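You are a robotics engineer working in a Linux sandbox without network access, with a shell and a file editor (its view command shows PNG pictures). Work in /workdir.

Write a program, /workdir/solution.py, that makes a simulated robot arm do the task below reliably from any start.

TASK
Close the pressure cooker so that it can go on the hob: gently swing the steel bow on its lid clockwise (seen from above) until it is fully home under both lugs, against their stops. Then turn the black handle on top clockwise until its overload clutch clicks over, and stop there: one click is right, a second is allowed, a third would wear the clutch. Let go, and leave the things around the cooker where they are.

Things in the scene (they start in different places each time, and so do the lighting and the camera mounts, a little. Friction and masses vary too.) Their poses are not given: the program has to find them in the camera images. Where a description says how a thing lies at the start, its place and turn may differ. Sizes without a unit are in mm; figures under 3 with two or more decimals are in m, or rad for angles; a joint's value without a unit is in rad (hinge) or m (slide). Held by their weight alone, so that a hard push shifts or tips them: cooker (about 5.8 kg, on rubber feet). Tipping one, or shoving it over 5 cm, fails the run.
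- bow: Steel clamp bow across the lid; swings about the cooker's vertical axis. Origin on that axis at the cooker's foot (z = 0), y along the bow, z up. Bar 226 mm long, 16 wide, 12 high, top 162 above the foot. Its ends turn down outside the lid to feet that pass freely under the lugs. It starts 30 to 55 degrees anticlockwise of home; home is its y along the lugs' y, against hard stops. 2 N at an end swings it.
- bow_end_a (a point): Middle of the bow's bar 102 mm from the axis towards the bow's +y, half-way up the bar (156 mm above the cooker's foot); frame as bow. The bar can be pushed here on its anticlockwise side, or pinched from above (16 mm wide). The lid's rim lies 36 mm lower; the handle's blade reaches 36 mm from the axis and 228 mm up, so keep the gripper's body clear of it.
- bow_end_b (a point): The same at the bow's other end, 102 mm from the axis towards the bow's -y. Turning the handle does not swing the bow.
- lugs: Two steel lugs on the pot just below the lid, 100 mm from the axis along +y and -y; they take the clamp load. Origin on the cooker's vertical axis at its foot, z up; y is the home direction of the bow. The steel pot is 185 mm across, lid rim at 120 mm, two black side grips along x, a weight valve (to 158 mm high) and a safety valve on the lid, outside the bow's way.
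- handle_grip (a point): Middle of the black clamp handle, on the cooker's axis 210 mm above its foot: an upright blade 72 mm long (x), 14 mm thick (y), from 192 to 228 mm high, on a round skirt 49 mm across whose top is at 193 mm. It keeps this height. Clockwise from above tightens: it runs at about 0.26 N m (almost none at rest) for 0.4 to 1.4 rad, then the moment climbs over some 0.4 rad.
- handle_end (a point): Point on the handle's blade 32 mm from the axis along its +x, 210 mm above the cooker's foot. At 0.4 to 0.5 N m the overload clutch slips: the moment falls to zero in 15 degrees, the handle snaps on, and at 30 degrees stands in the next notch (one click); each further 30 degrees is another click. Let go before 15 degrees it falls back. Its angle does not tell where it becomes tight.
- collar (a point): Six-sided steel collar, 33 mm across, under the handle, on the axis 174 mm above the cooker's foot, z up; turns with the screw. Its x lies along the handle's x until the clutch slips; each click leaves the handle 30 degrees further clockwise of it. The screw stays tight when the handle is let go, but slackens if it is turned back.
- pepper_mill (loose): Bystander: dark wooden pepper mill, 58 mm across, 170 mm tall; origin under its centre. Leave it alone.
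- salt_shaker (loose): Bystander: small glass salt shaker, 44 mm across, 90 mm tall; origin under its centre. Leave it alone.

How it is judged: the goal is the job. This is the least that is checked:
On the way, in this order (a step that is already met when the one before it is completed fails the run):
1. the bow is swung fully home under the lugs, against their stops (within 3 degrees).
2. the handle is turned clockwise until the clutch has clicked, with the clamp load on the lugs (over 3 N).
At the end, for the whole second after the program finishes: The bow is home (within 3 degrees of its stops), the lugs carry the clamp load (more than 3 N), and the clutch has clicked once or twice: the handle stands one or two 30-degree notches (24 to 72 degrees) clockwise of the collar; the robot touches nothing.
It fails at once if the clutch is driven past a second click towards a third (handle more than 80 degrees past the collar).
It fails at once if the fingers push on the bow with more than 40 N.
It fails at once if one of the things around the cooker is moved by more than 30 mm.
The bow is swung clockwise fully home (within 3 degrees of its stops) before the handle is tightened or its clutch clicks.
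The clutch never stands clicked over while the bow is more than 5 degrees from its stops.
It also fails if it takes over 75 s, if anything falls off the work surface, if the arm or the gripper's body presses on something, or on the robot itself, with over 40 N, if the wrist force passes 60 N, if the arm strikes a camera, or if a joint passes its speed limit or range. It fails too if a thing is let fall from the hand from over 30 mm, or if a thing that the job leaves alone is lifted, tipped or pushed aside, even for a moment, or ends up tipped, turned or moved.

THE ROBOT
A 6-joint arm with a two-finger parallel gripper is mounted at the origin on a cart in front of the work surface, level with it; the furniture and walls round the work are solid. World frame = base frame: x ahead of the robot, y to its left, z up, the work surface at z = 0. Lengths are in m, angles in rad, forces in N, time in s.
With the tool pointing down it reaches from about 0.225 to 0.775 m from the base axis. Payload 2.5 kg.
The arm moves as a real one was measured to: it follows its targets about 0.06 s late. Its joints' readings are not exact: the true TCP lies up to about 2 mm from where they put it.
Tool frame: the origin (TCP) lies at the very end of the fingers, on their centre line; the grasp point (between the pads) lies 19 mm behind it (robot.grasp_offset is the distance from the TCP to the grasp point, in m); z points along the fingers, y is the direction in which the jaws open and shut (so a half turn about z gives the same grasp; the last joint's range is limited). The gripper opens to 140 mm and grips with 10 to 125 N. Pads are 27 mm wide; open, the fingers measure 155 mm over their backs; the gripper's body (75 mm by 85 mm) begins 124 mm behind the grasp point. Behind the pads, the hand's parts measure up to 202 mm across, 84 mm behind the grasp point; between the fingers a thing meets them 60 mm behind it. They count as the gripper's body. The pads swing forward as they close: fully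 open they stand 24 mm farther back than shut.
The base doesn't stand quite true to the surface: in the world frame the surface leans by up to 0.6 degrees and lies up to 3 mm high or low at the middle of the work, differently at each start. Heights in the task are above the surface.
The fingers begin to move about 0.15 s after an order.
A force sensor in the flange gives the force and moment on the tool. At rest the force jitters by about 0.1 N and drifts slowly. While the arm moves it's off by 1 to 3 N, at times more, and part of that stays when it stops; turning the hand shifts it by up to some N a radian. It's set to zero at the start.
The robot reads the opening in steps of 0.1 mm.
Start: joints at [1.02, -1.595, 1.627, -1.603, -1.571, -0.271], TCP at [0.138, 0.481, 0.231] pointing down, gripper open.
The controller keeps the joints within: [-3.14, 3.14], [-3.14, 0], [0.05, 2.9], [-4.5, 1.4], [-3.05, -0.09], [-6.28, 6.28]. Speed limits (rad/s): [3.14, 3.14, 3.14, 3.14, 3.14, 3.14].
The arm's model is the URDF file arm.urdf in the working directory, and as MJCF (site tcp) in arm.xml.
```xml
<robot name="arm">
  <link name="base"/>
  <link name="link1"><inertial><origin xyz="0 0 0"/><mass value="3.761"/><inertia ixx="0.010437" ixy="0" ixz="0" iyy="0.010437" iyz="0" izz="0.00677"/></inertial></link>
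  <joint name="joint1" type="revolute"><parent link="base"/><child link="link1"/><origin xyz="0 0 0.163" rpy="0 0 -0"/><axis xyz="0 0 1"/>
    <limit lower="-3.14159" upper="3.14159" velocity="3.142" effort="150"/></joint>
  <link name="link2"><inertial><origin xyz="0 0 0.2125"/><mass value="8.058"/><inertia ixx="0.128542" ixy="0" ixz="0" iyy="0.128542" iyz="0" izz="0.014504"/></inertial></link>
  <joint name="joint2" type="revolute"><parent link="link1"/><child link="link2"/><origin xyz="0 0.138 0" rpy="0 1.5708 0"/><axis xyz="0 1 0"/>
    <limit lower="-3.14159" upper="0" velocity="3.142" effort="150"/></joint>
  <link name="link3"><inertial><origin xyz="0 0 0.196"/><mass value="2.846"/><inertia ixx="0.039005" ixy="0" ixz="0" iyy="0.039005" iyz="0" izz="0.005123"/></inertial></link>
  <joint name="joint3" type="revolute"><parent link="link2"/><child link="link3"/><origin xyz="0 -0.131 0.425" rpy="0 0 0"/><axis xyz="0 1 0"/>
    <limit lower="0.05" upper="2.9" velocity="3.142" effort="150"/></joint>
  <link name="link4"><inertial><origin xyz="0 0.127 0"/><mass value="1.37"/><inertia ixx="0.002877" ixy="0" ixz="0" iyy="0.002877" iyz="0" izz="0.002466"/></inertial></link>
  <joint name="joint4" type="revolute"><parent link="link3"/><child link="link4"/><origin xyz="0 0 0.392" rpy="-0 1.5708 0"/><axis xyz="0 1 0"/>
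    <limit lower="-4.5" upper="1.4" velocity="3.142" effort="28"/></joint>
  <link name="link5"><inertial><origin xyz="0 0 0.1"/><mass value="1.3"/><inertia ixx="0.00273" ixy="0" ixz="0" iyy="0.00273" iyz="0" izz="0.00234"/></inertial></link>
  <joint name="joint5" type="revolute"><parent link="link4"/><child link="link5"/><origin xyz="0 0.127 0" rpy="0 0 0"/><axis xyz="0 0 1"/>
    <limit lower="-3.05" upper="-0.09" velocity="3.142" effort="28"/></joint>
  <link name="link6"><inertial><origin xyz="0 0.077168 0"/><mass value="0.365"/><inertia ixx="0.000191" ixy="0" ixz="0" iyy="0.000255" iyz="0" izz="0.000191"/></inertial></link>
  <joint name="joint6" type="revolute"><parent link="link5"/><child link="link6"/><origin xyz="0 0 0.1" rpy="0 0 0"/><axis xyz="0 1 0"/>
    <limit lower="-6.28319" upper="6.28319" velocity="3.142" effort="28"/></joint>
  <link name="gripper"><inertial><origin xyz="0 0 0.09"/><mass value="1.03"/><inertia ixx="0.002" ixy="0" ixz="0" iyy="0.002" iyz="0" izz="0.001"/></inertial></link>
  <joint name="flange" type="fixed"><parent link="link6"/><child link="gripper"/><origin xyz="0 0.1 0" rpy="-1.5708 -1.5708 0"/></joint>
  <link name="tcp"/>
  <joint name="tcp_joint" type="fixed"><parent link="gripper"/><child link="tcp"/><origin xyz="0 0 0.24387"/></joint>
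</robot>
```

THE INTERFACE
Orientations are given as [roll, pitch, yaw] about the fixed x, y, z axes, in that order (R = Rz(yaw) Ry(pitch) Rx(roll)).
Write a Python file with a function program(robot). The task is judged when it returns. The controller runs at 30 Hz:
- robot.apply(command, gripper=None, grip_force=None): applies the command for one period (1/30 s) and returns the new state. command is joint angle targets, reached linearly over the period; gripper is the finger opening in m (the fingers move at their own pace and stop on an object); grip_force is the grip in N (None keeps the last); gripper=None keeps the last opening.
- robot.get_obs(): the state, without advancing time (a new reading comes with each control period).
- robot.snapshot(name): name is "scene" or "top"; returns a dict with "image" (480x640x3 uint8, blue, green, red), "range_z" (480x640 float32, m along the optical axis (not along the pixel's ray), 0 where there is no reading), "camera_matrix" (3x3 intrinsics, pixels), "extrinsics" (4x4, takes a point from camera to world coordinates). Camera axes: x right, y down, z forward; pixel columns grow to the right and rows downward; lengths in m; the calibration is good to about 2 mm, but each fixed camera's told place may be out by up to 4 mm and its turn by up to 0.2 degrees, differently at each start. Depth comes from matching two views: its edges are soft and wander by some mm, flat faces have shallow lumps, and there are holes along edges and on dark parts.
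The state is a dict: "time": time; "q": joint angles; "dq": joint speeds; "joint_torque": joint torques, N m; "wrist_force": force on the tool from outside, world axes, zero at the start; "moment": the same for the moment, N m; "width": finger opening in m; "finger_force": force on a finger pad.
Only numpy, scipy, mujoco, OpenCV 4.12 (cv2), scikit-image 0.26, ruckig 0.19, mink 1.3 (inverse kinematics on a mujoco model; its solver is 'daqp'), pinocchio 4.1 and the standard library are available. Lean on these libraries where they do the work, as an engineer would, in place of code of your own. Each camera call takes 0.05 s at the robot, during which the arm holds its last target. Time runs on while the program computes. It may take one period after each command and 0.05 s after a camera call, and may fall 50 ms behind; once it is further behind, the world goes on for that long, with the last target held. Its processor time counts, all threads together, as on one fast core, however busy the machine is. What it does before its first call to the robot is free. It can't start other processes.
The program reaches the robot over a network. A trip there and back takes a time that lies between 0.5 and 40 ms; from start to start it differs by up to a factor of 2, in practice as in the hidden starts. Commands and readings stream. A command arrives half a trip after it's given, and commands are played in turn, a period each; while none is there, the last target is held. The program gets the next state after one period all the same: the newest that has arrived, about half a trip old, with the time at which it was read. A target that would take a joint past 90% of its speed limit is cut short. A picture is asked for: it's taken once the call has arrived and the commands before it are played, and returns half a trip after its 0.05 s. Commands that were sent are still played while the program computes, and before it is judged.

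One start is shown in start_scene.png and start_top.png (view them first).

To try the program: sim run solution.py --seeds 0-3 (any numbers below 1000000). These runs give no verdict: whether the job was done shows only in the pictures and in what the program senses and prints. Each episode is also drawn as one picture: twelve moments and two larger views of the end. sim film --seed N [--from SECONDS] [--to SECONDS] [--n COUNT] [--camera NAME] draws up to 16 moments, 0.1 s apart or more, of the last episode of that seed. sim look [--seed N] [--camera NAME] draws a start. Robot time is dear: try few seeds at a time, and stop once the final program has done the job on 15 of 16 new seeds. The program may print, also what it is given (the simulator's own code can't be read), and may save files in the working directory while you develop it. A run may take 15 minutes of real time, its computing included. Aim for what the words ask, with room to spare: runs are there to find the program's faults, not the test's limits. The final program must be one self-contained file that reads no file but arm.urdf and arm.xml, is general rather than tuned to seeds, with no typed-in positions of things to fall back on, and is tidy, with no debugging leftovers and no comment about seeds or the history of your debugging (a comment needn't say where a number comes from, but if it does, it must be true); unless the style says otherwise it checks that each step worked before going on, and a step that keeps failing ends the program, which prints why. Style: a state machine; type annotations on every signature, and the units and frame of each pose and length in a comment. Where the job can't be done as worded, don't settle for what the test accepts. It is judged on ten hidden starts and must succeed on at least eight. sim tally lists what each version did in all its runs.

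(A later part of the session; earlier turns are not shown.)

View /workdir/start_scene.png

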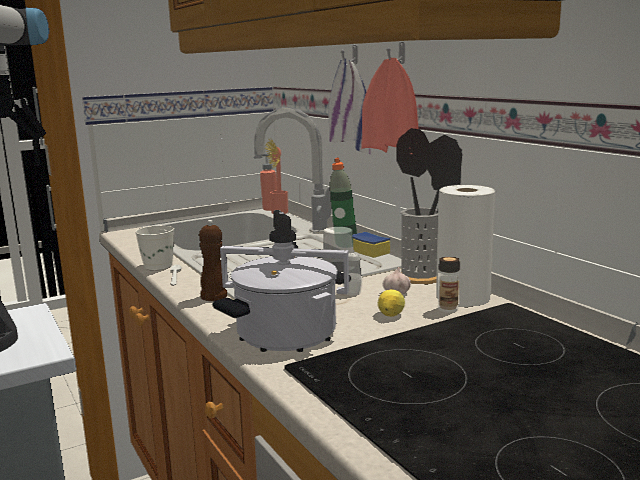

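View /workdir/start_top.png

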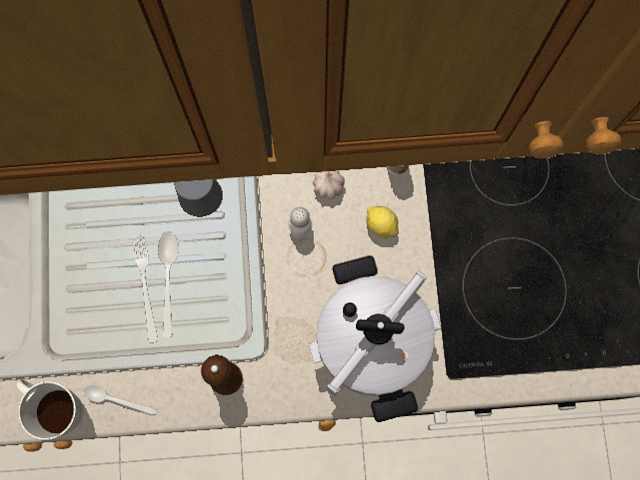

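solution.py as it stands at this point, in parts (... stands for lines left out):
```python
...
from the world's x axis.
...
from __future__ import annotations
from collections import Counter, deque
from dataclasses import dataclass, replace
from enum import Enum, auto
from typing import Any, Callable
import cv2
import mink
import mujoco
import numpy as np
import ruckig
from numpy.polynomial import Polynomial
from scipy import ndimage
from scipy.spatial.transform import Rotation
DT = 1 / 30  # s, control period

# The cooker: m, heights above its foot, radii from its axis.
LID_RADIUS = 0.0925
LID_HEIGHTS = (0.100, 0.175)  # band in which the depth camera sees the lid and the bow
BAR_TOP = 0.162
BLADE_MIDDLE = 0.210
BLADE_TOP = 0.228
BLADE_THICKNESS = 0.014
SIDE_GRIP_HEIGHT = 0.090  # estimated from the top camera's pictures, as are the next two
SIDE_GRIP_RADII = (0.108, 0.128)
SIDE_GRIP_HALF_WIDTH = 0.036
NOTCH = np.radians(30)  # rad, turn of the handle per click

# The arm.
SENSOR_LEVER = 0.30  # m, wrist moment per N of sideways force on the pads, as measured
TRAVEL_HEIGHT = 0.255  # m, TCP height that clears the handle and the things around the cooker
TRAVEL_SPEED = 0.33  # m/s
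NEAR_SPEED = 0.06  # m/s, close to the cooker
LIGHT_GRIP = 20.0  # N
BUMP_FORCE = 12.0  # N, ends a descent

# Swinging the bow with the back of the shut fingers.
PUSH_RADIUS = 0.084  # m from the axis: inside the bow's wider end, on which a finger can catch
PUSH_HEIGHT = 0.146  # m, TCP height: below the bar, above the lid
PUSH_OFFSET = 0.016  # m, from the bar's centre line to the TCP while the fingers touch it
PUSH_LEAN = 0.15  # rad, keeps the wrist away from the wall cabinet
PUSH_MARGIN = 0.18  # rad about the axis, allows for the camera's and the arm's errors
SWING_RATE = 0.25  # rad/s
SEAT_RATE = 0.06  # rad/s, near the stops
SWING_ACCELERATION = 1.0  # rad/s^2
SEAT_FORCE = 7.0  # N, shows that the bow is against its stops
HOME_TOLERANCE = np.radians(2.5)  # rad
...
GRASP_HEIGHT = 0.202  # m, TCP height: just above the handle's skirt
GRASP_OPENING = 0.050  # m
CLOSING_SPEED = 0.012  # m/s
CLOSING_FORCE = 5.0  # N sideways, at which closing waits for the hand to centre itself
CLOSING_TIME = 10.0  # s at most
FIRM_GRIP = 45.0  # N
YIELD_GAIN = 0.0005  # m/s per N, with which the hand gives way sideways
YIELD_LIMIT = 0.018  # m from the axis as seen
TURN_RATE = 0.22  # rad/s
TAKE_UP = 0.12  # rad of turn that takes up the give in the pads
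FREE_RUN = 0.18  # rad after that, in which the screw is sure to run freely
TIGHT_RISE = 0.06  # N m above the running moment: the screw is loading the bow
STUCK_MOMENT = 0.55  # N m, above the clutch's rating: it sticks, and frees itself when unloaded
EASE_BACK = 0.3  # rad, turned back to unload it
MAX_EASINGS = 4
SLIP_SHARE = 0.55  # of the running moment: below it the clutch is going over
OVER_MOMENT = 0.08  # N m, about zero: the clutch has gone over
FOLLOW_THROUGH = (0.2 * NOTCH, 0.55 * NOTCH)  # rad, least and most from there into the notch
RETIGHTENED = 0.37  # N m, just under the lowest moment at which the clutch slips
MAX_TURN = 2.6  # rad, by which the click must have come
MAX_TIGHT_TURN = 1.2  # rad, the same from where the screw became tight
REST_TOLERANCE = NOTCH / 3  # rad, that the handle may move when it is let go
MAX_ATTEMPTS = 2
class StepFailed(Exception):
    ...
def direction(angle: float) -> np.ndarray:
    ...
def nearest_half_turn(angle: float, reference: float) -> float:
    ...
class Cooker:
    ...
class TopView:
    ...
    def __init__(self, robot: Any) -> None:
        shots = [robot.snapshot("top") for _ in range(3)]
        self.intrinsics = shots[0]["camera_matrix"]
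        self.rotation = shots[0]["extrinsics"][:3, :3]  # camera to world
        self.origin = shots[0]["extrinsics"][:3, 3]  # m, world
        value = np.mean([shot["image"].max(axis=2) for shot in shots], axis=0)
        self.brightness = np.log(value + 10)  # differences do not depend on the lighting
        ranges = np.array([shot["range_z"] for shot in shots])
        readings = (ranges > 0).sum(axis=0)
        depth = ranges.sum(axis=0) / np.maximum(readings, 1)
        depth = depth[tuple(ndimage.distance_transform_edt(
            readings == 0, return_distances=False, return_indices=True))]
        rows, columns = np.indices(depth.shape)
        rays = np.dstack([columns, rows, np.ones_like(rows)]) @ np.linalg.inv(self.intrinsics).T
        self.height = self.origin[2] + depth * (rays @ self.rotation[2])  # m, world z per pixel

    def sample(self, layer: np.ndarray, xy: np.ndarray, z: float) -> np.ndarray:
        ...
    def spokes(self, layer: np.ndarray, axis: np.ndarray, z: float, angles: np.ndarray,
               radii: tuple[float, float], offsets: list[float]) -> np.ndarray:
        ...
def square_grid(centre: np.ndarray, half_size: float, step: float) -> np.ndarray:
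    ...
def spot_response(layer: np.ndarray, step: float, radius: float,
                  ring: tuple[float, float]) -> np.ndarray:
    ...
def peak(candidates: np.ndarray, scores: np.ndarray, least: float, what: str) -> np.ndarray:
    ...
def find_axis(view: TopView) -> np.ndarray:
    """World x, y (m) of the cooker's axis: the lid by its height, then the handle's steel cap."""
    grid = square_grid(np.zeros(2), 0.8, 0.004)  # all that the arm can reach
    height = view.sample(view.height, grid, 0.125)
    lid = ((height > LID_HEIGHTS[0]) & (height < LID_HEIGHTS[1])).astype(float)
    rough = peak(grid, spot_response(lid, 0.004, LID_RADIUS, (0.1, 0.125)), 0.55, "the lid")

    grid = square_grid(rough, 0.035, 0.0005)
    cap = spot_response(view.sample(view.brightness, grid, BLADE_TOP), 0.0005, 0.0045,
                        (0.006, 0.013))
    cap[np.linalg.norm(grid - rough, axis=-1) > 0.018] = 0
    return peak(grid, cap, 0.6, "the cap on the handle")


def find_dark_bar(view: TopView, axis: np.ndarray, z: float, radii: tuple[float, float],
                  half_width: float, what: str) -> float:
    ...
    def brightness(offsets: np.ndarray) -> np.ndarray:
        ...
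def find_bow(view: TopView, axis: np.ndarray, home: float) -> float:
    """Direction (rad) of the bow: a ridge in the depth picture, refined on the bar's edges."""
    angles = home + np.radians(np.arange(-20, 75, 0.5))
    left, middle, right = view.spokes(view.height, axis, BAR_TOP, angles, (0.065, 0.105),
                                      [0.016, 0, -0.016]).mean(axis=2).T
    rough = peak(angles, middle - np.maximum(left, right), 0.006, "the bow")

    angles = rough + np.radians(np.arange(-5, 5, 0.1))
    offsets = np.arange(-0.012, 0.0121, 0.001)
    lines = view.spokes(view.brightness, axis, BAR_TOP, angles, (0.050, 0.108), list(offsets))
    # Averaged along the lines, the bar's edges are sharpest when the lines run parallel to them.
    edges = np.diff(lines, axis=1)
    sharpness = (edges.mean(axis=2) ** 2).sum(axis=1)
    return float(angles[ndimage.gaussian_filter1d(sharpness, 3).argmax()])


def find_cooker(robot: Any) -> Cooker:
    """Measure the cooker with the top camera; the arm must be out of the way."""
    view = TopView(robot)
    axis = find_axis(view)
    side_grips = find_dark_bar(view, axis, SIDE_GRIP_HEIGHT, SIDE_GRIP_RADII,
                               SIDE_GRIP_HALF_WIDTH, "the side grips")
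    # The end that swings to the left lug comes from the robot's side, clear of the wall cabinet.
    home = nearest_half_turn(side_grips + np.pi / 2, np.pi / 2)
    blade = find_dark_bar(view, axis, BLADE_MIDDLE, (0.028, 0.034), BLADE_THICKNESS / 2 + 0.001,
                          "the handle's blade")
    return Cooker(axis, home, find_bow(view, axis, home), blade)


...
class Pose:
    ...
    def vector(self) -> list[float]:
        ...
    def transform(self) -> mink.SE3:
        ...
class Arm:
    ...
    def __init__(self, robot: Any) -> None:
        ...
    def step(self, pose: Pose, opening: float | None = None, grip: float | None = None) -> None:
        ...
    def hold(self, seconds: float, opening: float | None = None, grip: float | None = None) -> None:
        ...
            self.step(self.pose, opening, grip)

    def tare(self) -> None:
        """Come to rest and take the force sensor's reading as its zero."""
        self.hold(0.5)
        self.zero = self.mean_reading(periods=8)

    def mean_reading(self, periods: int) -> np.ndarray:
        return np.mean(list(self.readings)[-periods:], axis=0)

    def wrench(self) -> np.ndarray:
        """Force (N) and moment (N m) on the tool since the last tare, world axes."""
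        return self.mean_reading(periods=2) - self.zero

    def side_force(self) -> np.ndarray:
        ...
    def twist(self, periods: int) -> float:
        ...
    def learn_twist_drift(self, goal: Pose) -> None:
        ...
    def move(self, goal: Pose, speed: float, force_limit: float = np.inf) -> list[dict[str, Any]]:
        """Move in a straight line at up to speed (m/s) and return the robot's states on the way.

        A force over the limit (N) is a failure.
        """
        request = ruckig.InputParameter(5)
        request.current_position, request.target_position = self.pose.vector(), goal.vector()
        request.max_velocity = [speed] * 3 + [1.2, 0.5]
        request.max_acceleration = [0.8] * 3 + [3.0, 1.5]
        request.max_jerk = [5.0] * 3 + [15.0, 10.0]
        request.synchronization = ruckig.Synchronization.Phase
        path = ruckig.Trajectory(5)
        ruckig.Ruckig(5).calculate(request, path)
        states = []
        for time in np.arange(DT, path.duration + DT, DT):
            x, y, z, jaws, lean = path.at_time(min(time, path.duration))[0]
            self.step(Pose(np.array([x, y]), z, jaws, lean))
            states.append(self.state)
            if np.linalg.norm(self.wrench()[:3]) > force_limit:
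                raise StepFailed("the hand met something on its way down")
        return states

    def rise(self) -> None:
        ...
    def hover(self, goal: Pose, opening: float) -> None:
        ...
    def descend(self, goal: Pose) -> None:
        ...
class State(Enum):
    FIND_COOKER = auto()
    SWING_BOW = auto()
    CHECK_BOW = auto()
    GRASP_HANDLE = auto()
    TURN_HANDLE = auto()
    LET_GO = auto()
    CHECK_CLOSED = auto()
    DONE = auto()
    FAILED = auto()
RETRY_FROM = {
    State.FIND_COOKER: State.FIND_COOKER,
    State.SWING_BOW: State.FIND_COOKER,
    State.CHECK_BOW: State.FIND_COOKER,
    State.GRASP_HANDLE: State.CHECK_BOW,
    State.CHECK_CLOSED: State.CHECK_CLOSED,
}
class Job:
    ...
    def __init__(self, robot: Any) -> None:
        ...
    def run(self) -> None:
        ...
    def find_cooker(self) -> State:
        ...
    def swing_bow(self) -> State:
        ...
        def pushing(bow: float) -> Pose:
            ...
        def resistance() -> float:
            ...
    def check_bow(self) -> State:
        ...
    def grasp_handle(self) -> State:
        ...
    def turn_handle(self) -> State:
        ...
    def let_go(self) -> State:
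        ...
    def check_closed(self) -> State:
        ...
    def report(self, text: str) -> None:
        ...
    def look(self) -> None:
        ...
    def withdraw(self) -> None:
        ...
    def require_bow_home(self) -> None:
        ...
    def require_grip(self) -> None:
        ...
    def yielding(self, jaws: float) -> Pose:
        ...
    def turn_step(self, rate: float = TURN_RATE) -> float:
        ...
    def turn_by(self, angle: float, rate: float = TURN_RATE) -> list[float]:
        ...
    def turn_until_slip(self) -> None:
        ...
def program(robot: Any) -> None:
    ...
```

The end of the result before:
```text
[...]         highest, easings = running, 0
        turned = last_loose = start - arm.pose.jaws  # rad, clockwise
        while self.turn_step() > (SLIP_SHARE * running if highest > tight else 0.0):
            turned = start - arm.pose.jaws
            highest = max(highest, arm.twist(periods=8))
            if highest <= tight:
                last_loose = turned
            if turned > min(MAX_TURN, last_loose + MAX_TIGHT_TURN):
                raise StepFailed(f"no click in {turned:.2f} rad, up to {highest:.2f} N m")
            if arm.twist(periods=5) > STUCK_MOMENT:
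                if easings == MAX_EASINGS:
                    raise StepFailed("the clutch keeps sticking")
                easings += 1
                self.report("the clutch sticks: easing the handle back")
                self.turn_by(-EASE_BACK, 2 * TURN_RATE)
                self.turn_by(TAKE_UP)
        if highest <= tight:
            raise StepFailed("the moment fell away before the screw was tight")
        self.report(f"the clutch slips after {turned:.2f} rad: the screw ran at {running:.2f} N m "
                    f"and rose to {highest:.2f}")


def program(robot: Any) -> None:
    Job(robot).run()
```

```bash
cd /workdir; python3 - <<'E'
s=open('solution.py').read()
def r(a,b):
    global s
    assert s.count(a)==1,a
    s=s.replace(a,b)
r("PUSH_OFFSET = 0.016","PUSH_OFFSET = 0.014")
r("PUSH_HEIGHT = 0.146  # m, TCP height: below the bar, above the lid","PUSH_HEIGHT = 0.146  # m, TCP height: just below the bar's underside, above the lid")
r("  # differences do not depend on the lighting","  # differences hardly depend on the lighting")
r("        depth = depth[tuple(ndimage","        # Holes take the depth of the nearest reading.\n        depth = depth[tuple(ndimage")
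r('''    grid = square_grid(np.zeros(2), 0.8''','''    # Lengths in m. The lid stands out within a ring of lower ground, the cap within the black.
    grid = square_grid(np.zeros(2), 0.8''')
r('''    angles = home + np.radians(np.arange(-20''','''    # Radii and offsets in m, from the axis and from the bar's centre line.
    angles = home + np.radians(np.arange(-20''')
r('''    blade = find_dark_bar(view, axis, BLADE_MIDDLE, (0.028, 0.034), BLADE_THICKNESS / 2 + 0.001,
''','''    blade = find_dark_bar(view, axis, BLADE_MIDDLE, BLADE_RADII, BLADE_THICKNESS / 2 + 0.001,
''')
r("BLADE_THICKNESS = 0.014\n","BLADE_THICKNESS = 0.014\nBLADE_RADII = (0.028, 0.034)  # where the blade stands out beyond its skirt\n")
r("        request = ruckig.InputParameter(5)\n","        request = ruckig.InputParameter(5)  # x, y, z in m; jaws and lean in rad\n")
r("    def mean_reading(self, periods: int) -> np.ndarray:\n",'    def mean_reading(self, periods: int) -> np.ndarray:\n        """Force (N) and moment (N m), world axes, averaged over the last periods."""\n')
open('solution.py','w').write(s)
E
sim run solution.py --seeds 200-207 | tee dev/r1.txt | grep -v -e drawn -e printed
```

```text
seed 200: ran (44.12 s, 0.42 s of it while the program computed)
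  peaks (forces smoothed over 0.04 s; joint_speed as a share of its limit): {'wrist_N': 10.86, 'joint_speed': 0.52}
      0.3 s  cooker at [ 0.586  -0.2195] m, bow +35.8 deg from home
     13.3 s  the bow held against 10.3 N, -1.8 deg from where home was expected
     17.4 s  cooker at [ 0.586  -0.2195] m, bow -0.0 deg from home
     31.7 s  holding the blade, 2.5 mm from where it was seen
     37.2 s  the clutch slips after 1.21 rad: the screw ran at 0.25 N m and rose to 0.47
     37.7 s  click: the moment fell to -0.10 N m and came back to 0.37
     42.8 s  cooker at [ 0.5855 -0.2195] m, bow -0.0 deg from home
     42.8 s  the handle stands +2.8 deg from where it was let go
     42.8 s  the cooker is closed
seed 201: ran (48.45 s, 0.42 s of it while the program computed)
  peaks (forces smoothed over 0.04 s; joint_speed as a share of its limit): {'wrist_N': 12.6, 'joint_speed': 0.57}
      0.4 s  cooker at [ 0.537  -0.2415] m, bow +48.0 deg from home
     13.9 s  the bow held against 10.4 N, -0.5 deg from where home was expected
     18.1 s  cooker at [ 0.537  -0.2415] m, bow -0.2 deg from home
     30.9 s  holding the blade, 1.1 mm from where it was seen
     39.4 s  the clutch sticks: easing the handle back
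     41.8 s  the clutch slips after 1.96 rad: the screw ran at 0.26 N m and rose to 0.54
     42.3 s  click: the moment fell to -0.12 N m and came back to 0.38
     47.1 s  cooker at [ 0.537  -0.2415] m, bow -0.2 deg from home
     47.1 s  the handle stands +3.0 deg from where it was let go
     47.1 s  the cooker is closed
seed 202: ran (45.3 s, 0.52 s of it while the program computed)
  peaks (forces smoothed over 0.04 s; joint_speed as a share of its limit): {'wrist_N': 11.83, 'joint_speed': 0.51}
      0.5 s  cooker at [ 0.5825 -0.2225] m, bow +40.5 deg from home
     12.6 s  the bow held against 10.4 N, +1.9 deg from where home was expected
     16.8 s  cooker at [ 0.5825 -0.2225] m, bow +0.1 deg from home
     29.8 s  holding the blade, 0.5 mm from where it was seen
     36.1 s  the clutch sticks: easing the handle back
     38.4 s  the clutch slips after 1.43 rad: the screw ran at 0.25 N m and rose to 0.55
     39.0 s  click: the moment fell to -0.12 N m and came back to 0.38
     44.0 s  cooker at [ 0.5825 -0.223 ] m, bow +0.1 deg from home
     44.0 s  the handle stands +3.0 deg from where it was let go
     44.0 s  the cooker is closed
seed 203: ran (45.29 s, 0.42 s of it while the program computed)
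  peaks (forces smoothed over 0.04 s; joint_speed as a share of its limit): {'wrist_N': 12.93, 'joint_speed': 0.53}
      0.5 s  cooker at [ 0.542 -0.208] m, bow +33.3 deg from home
     12.9 s  the bow held against 10.7 N, -1.1 deg from where home was expected
     16.9 s  cooker at [ 0.542 -0.208] m, bow -0.0 deg from home
     28.9 s  holding the blade, 0.2 mm from where it was seen
     38.7 s  the clutch slips after 2.13 rad: the screw ran at 0.26 N m and rose to 0.52
     39.1 s  click: the moment fell to -0.11 N m and came back to 0.41
     44.0 s  cooker at [ 0.542 -0.208] m, bow -0.0 deg from home
     44.0 s  the handle stands +2.6 deg from where it was let go
     44.0 s  the cooker is closed
seed 204: ran (45.19 s, 0.4 s of it while the program computed)
  peaks (forces smoothed over 0.04 s; joint_speed as a share of its limit): {'wrist_N': 10.89, 'joint_speed': 0.6}
      0.4 s  cooker at [ 0.511 -0.269] m, bow +45.0 deg from home
     12.9 s  the bow held against 9.8 N, +2.6 deg from where home was expected
     17.1 s  cooker at [ 0.511 -0.269] m, bow +0.1 deg from home
     30.8 s  holding the blade, 1.2 mm from where it was seen
     38.1 s  the clutch slips after 1.59 rad: the screw ran at 0.27 N m and rose to 0.48
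     38.6 s  click: the moment fell to -0.08 N m and came back to 0.40
     43.9 s  cooker at [ 0.511 -0.269] m, bow +0.1 deg from home
     43.9 s  the handle stands +2.7 deg from where it was let go
     43.9 s  the cooker is closed
seed 205: ran (47.66 s, 0.57 s of it while the program computed)
  peaks (forces smoothed over 0.04 s; joint_speed as a share of its limit): {'wrist_N': 12.27, 'joint_speed': 0.52}
      0.5 s  cooker at [ 0.5605 -0.226 ] m, bow +40.2 deg from home
     13.5 s  the bow held against 10.6 N, -0.8 deg from where home was expected
     17.5 s  cooker at [ 0.5605 -0.226 ] m, bow -0.0 deg from home
     29.8 s  holding the blade, 0.2 mm from where it was seen
     38.8 s  the clutch sticks: easing the handle back
     41.0 s  the clutch slips after 2.02 rad: the screw ran at 0.26 N m and rose to 0.54
     41.5 s  click: the moment fell to -0.13 N m and came back to 0.40
     46.4 s  cooker at [ 0.5605 -0.226 ] m, bow -0.0 deg from home
     46.4 s  the handle stands +2.9 deg from where it was let go
     46.4 s  the cooker is closed
seed 206: ran (44.94 s, 0.36 s of it while the program computed)
  peaks (forces smoothed over 0.04 s; joint_speed as a share of its limit): {'wrist_N': 11.36, 'joint_speed': 0.5}
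      0.4 s  cooker at [ 0.5725 -0.229 ] m, bow +36.7 deg from home
     13.2 s  the bow held against 10.3 N, -1.3 deg from where home was expected
     17.3 s  cooker at [ 0.5725 -0.229 ] m, bow -0.0 deg from home
     29.5 s  holding the blade, 0.7 mm from where it was seen
     35.9 s  the clutch sticks: easing the handle back
     38.1 s  the clutch slips after 1.44 rad: the screw ran at 0.27 N m and rose to 0.55
     38.9 s  click: the moment fell to -0.11 N m and came back to 0.39
     43.6 s  cooker at [ 0.5725 -0.229 ] m, bow -0.1 deg from home
     43.6 s  the handle stands +3.7 deg from where it was let go
     43.6 s  the cooker is closed
seed 207: ran (46.75 s, 0.39 s of it while the program computed)
  peaks (forces smoothed over 0.04 s; joint_speed as a share of its limit): {'wrist_N': 11.35, 'joint_speed': 0.61}
      0.4 s  cooker at [ 0.504 -0.214] m, bow +49.3 deg from home
     14.3 s  the bow held against 10.8 N, -1.7 deg from where home was expected
     18.3 s  cooker at [ 0.504 -0.214] m, bow -0.2 deg from home
     30.7 s  holding the blade, 1.0 mm from where it was seen
     40.2 s  the clutch slips after 2.08 rad: the screw ran at 0.27 N m and rose to 0.49
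     40.7 s  click: the moment fell to -0.11 N m and came back to 0.38
     45.4 s  cooker at [ 0.504 -0.214] m, bow -0.2 deg from home
     45.4 s  the handle stands +1.8 deg from where it was let go
     45.4 s  the cooker is closed
8 run
```

```bash
cd /workdir; sim run solution.py --seeds 208-215 | tee dev/r2.txt | grep -v -e drawn -e printed; sim tally; python3 - <<'E'
import cv2,glob,numpy as np
T=[]
for s in range(200,216):
    im=cv2.imread(glob.glob(f'pics/film_*_{s}.png')[0])
    t=cv2.resize(im[810:1070,170:450],None,fx=1.6,fy=1.6,interpolation=cv2.INTER_CUBIC);cv2.putText(t,str(s),(5,20),0,.7,(0,0,255),2);T.append(t)
cv2.imwrite('dev/a.png',np.vstack([np.hstack(T[i:i+4]) for i in range(0,16,4)]))
cv2.imwrite('dev/b.png',cv2.imread(glob.glob('pics/film_*_200.png')[0]))
E
```

View /workdir/dev/a.png

View /workdir/dev/b.png

```text
seed 208: ran (44.44 s, 0.48 s of it while the program computed)
  peaks (forces smoothed over 0.04 s; joint_speed as a share of its limit): {'wrist_N': 12.1, 'joint_speed': 0.56}
      0.4 s  cooker at [ 0.5555 -0.1835] m, bow +33.2 deg from home
     12.8 s  the bow held against 10.6 N, -0.6 deg from where home was expected
     16.8 s  cooker at [ 0.5555 -0.1835] m, bow -0.3 deg from home
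     28.9 s  holding the blade, 0.5 mm from where it was seen
     35.7 s  the clutch sticks: easing the handle back
     38.0 s  the clutch slips after 1.55 rad: the screw ran at 0.26 N m and rose to 0.55
     38.4 s  click: the moment fell to -0.09 N m and came back to 0.41
     43.1 s  cooker at [ 0.556  -0.1835] m, bow -0.3 deg from home
     43.1 s  the handle stands +3.2 deg from where it was let go
     43.1 s  the cooker is closed
seed 209: ran (46.23 s, 0.41 s of it while the program computed)
  peaks (forces smoothed over 0.04 s; joint_speed as a share of its limit): {'wrist_N': 10.24, 'joint_speed': 0.61}
      0.4 s  cooker at [ 0.518  -0.2405] m, bow +46.1 deg from home
     14.3 s  the bow held against 10.0 N, -2.1 deg from where home was expected
     18.4 s  cooker at [ 0.518  -0.2405] m, bow -0.1 deg from home
     31.4 s  holding the blade, 1.0 mm from where it was seen
     39.4 s  the clutch slips after 1.75 rad: the screw ran at 0.24 N m and rose to 0.47
     40.1 s  click: the moment fell to -0.13 N m and came back to 0.38
     44.9 s  cooker at [ 0.518  -0.2405] m, bow -0.1 deg from home
     44.9 s  the handle stands +3.4 deg from where it was let go
     44.9 s  the cooker is closed
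seed 210: ran (45.68 s, 0.29 s of it while the program computed)
  peaks (forces smoothed over 0.04 s; joint_speed as a share of its limit): {'wrist_N': 10.87, 'joint_speed': 0.42}
      0.3 s  cooker at [ 0.5045 -0.257 ] m, bow +49.9 deg from home
     14.6 s  the bow held against 10.6 N, -1.9 deg from where home was expected
     18.9 s  cooker at [ 0.5045 -0.257 ] m, bow +0.1 deg from home
     32.1 s  holding the blade, 2.4 mm from where it was seen
     39.0 s  the clutch slips after 1.51 rad: the screw ran at 0.27 N m and rose to 0.48
     39.5 s  click: the moment fell to -0.07 N m and came back to 0.41
     44.4 s  cooker at [ 0.505  -0.2575] m, bow +0.1 deg from home
     44.4 s  the handle stands +0.9 deg from where it was let go
     44.4 s  the cooker is closed
seed 211: ran (41.61 s, 0.36 s of it while the program computed)
  peaks (forces smoothed over 0.04 s; joint_speed as a share of its limit): {'wrist_N': 12.5, 'joint_speed': 0.59}
      0.4 s  cooker at [ 0.5035 -0.2355] m, bow +38.8 deg from home
     13.3 s  the bow held against 10.9 N, -0.7 deg from where home was expected
     17.4 s  cooker at [ 0.5035 -0.2355] m, bow -0.3 deg from home
     29.7 s  holding the blade, 0.3 mm from where it was seen
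     34.7 s  the clutch slips after 1.09 rad: the screw ran at 0.25 N m and rose to 0.48
     35.4 s  click: the moment fell to -0.12 N m and came back to 0.38
     40.3 s  cooker at [ 0.504  -0.2355] m, bow -0.2 deg from home
     40.3 s  the handle stands +2.5 deg from where it was let go
     40.3 s  the cooker is closed
seed 212: ran (44.88 s, 0.42 s of it while the program computed)
  peaks (forces smoothed over 0.04 s; joint_speed as a share of its limit): {'wrist_N': 10.3, 'joint_speed': 0.62}
      0.4 s  cooker at [ 0.5335 -0.2005] m, bow +37.3 deg from home
     12.7 s  the bow held against 9.3 N, +0.9 deg from where home was expected
     16.7 s  cooker at [ 0.5335 -0.2005] m, bow -0.1 deg from home
     29.7 s  holding the blade, 2.8 mm from where it was seen
     38.3 s  the clutch slips after 1.88 rad: the screw ran at 0.26 N m and rose to 0.49
     38.8 s  click: the moment fell to -0.06 N m and came back to 0.41
     43.6 s  cooker at [ 0.5335 -0.2005] m, bow -0.1 deg from home
     43.6 s  the handle stands +2.2 deg from where it was let go
     43.6 s  the cooker is closed
seed 213: ran (42.86 s, 0.3 s of it while the program computed)
  peaks (forces smoothed over 0.04 s; joint_speed as a share of its limit): {'wrist_N': 12.5, 'joint_speed': 0.54}
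      0.4 s  cooker at [ 0.5465 -0.2315] m, bow +39.4 deg from home
     13.3 s  the bow held against 10.4 N, -0.7 deg from where home was expected
     17.4 s  cooker at [ 0.5465 -0.2315] m, bow -0.1 deg from home
     30.0 s  holding the blade, 1.7 mm from where it was seen
     36.1 s  the clutch slips after 1.32 rad: the screw ran at 0.25 N m and rose to 0.52
     36.7 s  click: the moment fell to -0.13 N m and came back to 0.39
     41.5 s  cooker at [ 0.546  -0.2315] m, bow -0.1 deg from home
     41.5 s  the handle stands +3.6 deg from where it was let go
     41.5 s  the cooker is closed
seed 214: ran (43.6 s, 0.35 s of it while the program computed)
  peaks (forces smoothed over 0.04 s; joint_speed as a share of its limit): {'wrist_N': 10.85, 'joint_speed': 0.63}
      0.4 s  cooker at [ 0.504 -0.267] m, bow +41.4 deg from home
     13.9 s  the bow held against 10.2 N, -1.4 deg from where home was expected
     18.1 s  cooker at [ 0.504 -0.267] m, bow -0.0 deg from home
     30.9 s  holding the blade, 1.8 mm from where it was seen
     36.8 s  the clutch slips after 1.28 rad: the screw ran at 0.25 N m and rose to 0.45
     37.4 s  click: the moment fell to -0.08 N m and came back to 0.40
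     42.3 s  cooker at [ 0.504 -0.267] m, bow -0.0 deg from home
     42.3 s  the handle stands +3.3 deg from where it was let go
     42.3 s  the cooker is closed
seed 215: ran (46.11 s, 0.38 s of it while the program computed)
  peaks (forces smoothed over 0.04 s; joint_speed as a share of its limit): {'wrist_N': 10.52, 'joint_speed': 0.59}
      0.4 s  cooker at [ 0.57   -0.2315] m, bow +48.2 deg from home
     13.7 s  the bow held against 9.8 N, +0.1 deg from where home was expected
     17.7 s  cooker at [ 0.57   -0.2315] m, bow -0.2 deg from home
     29.8 s  holding the blade, 0.2 mm from where it was seen
     39.3 s  the clutch slips after 2.08 rad: the screw ran at 0.24 N m and rose to 0.49
     39.9 s  click: the moment fell to -0.11 N m and came back to 0.40
     44.8 s  cooker at [ 0.57   -0.2315] m, bow -0.0 deg from home
     44.8 s  the handle stands +2.9 deg from where it was let go
     44.8 s  the cooker is closed
8 run
version 1, dev/cap.py: 6 runs, on seeds 0-5; peak wrist force 0 N, highest fall 0 mm, largest shift of a thing to be left alone 1 mm
version 2, dev/log.py: 9 runs, on seeds 0-3,107,114; peak wrist force 16 N, highest fall 0 mm, largest shift of a thing to be left alone 1 mm
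version 3, solution.py: 16 runs, on seeds 100-115; peak wrist force 12 N, highest fall 0 mm, largest shift of a thing to be left alone 1 mm
version 4, dev/exp.py: 2 runs, on seeds 2,114; peak wrist force 12 N, highest fall 0 mm, largest shift of a thing to be left alone 1 mm
version 5, dev/force.py: 1 runs, on seeds 114; peak wrist force 10 N, highest fall 0 mm, largest shift of a thing to be left alone 0 mm
version 6, solution.py as it stands: 16 runs, on seeds 200-215; peak wrist force 13 N, highest fall 0 mm, largest shift of a thing to be left alone 1 mm
```

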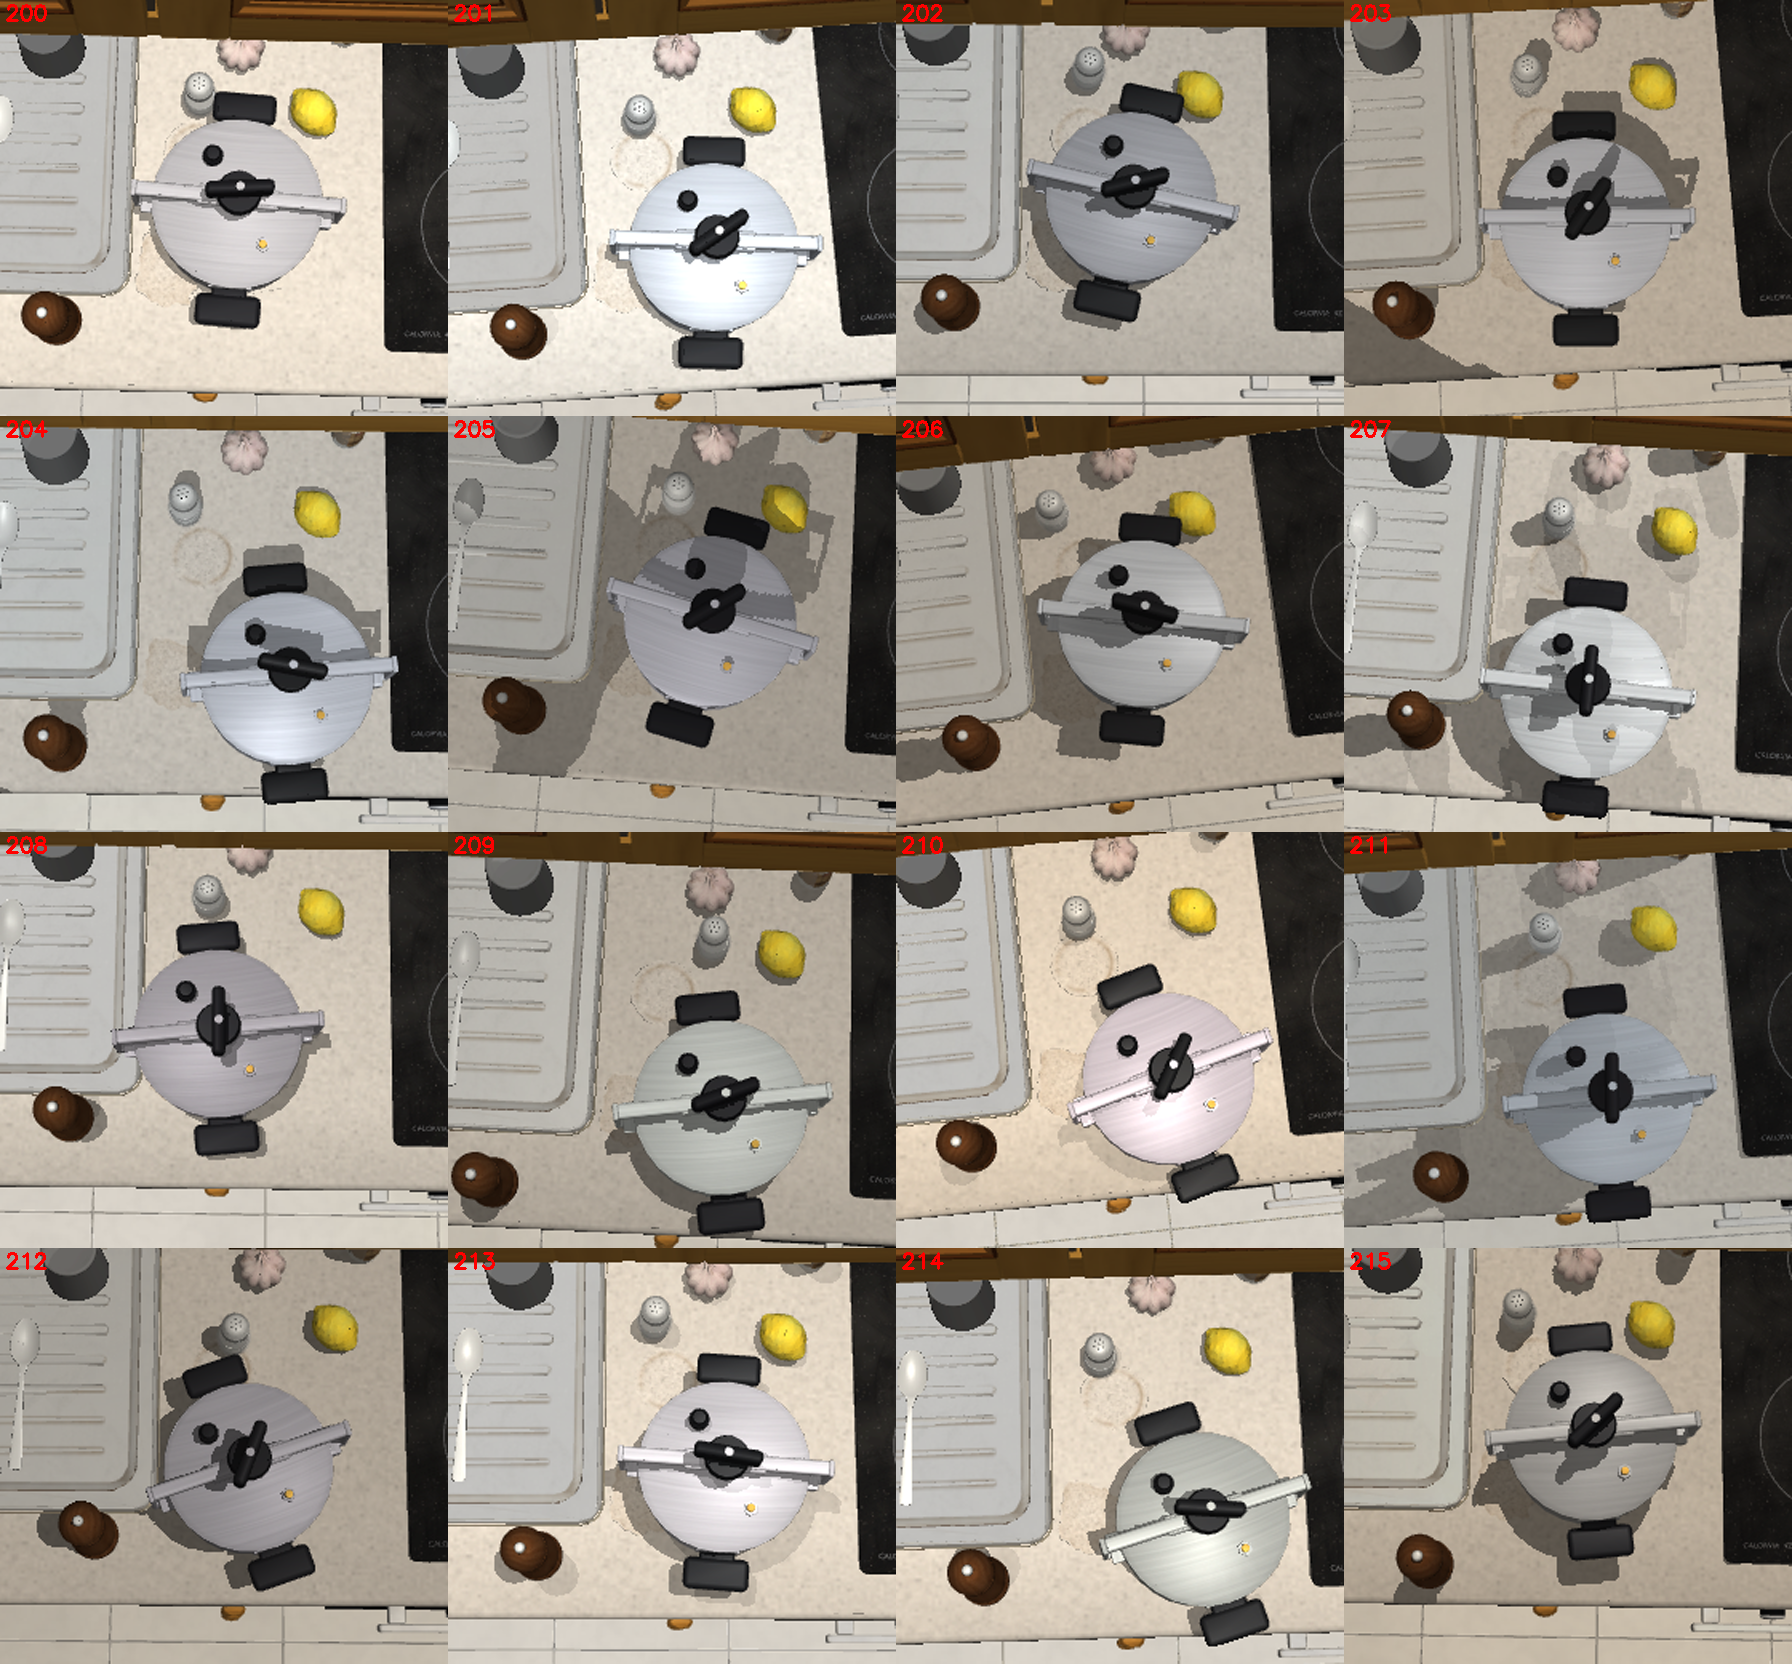

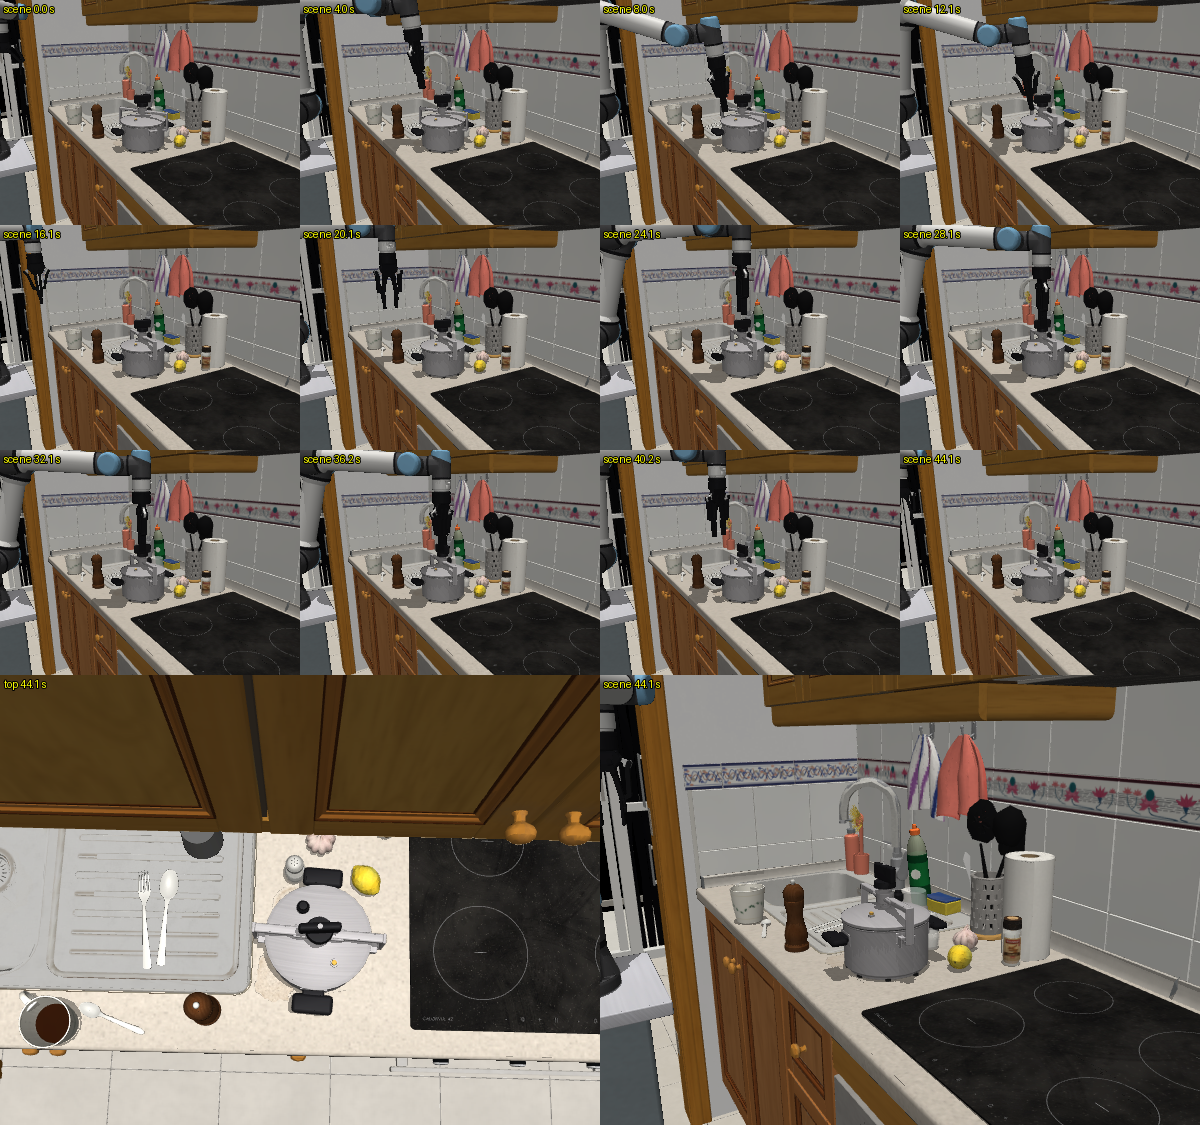

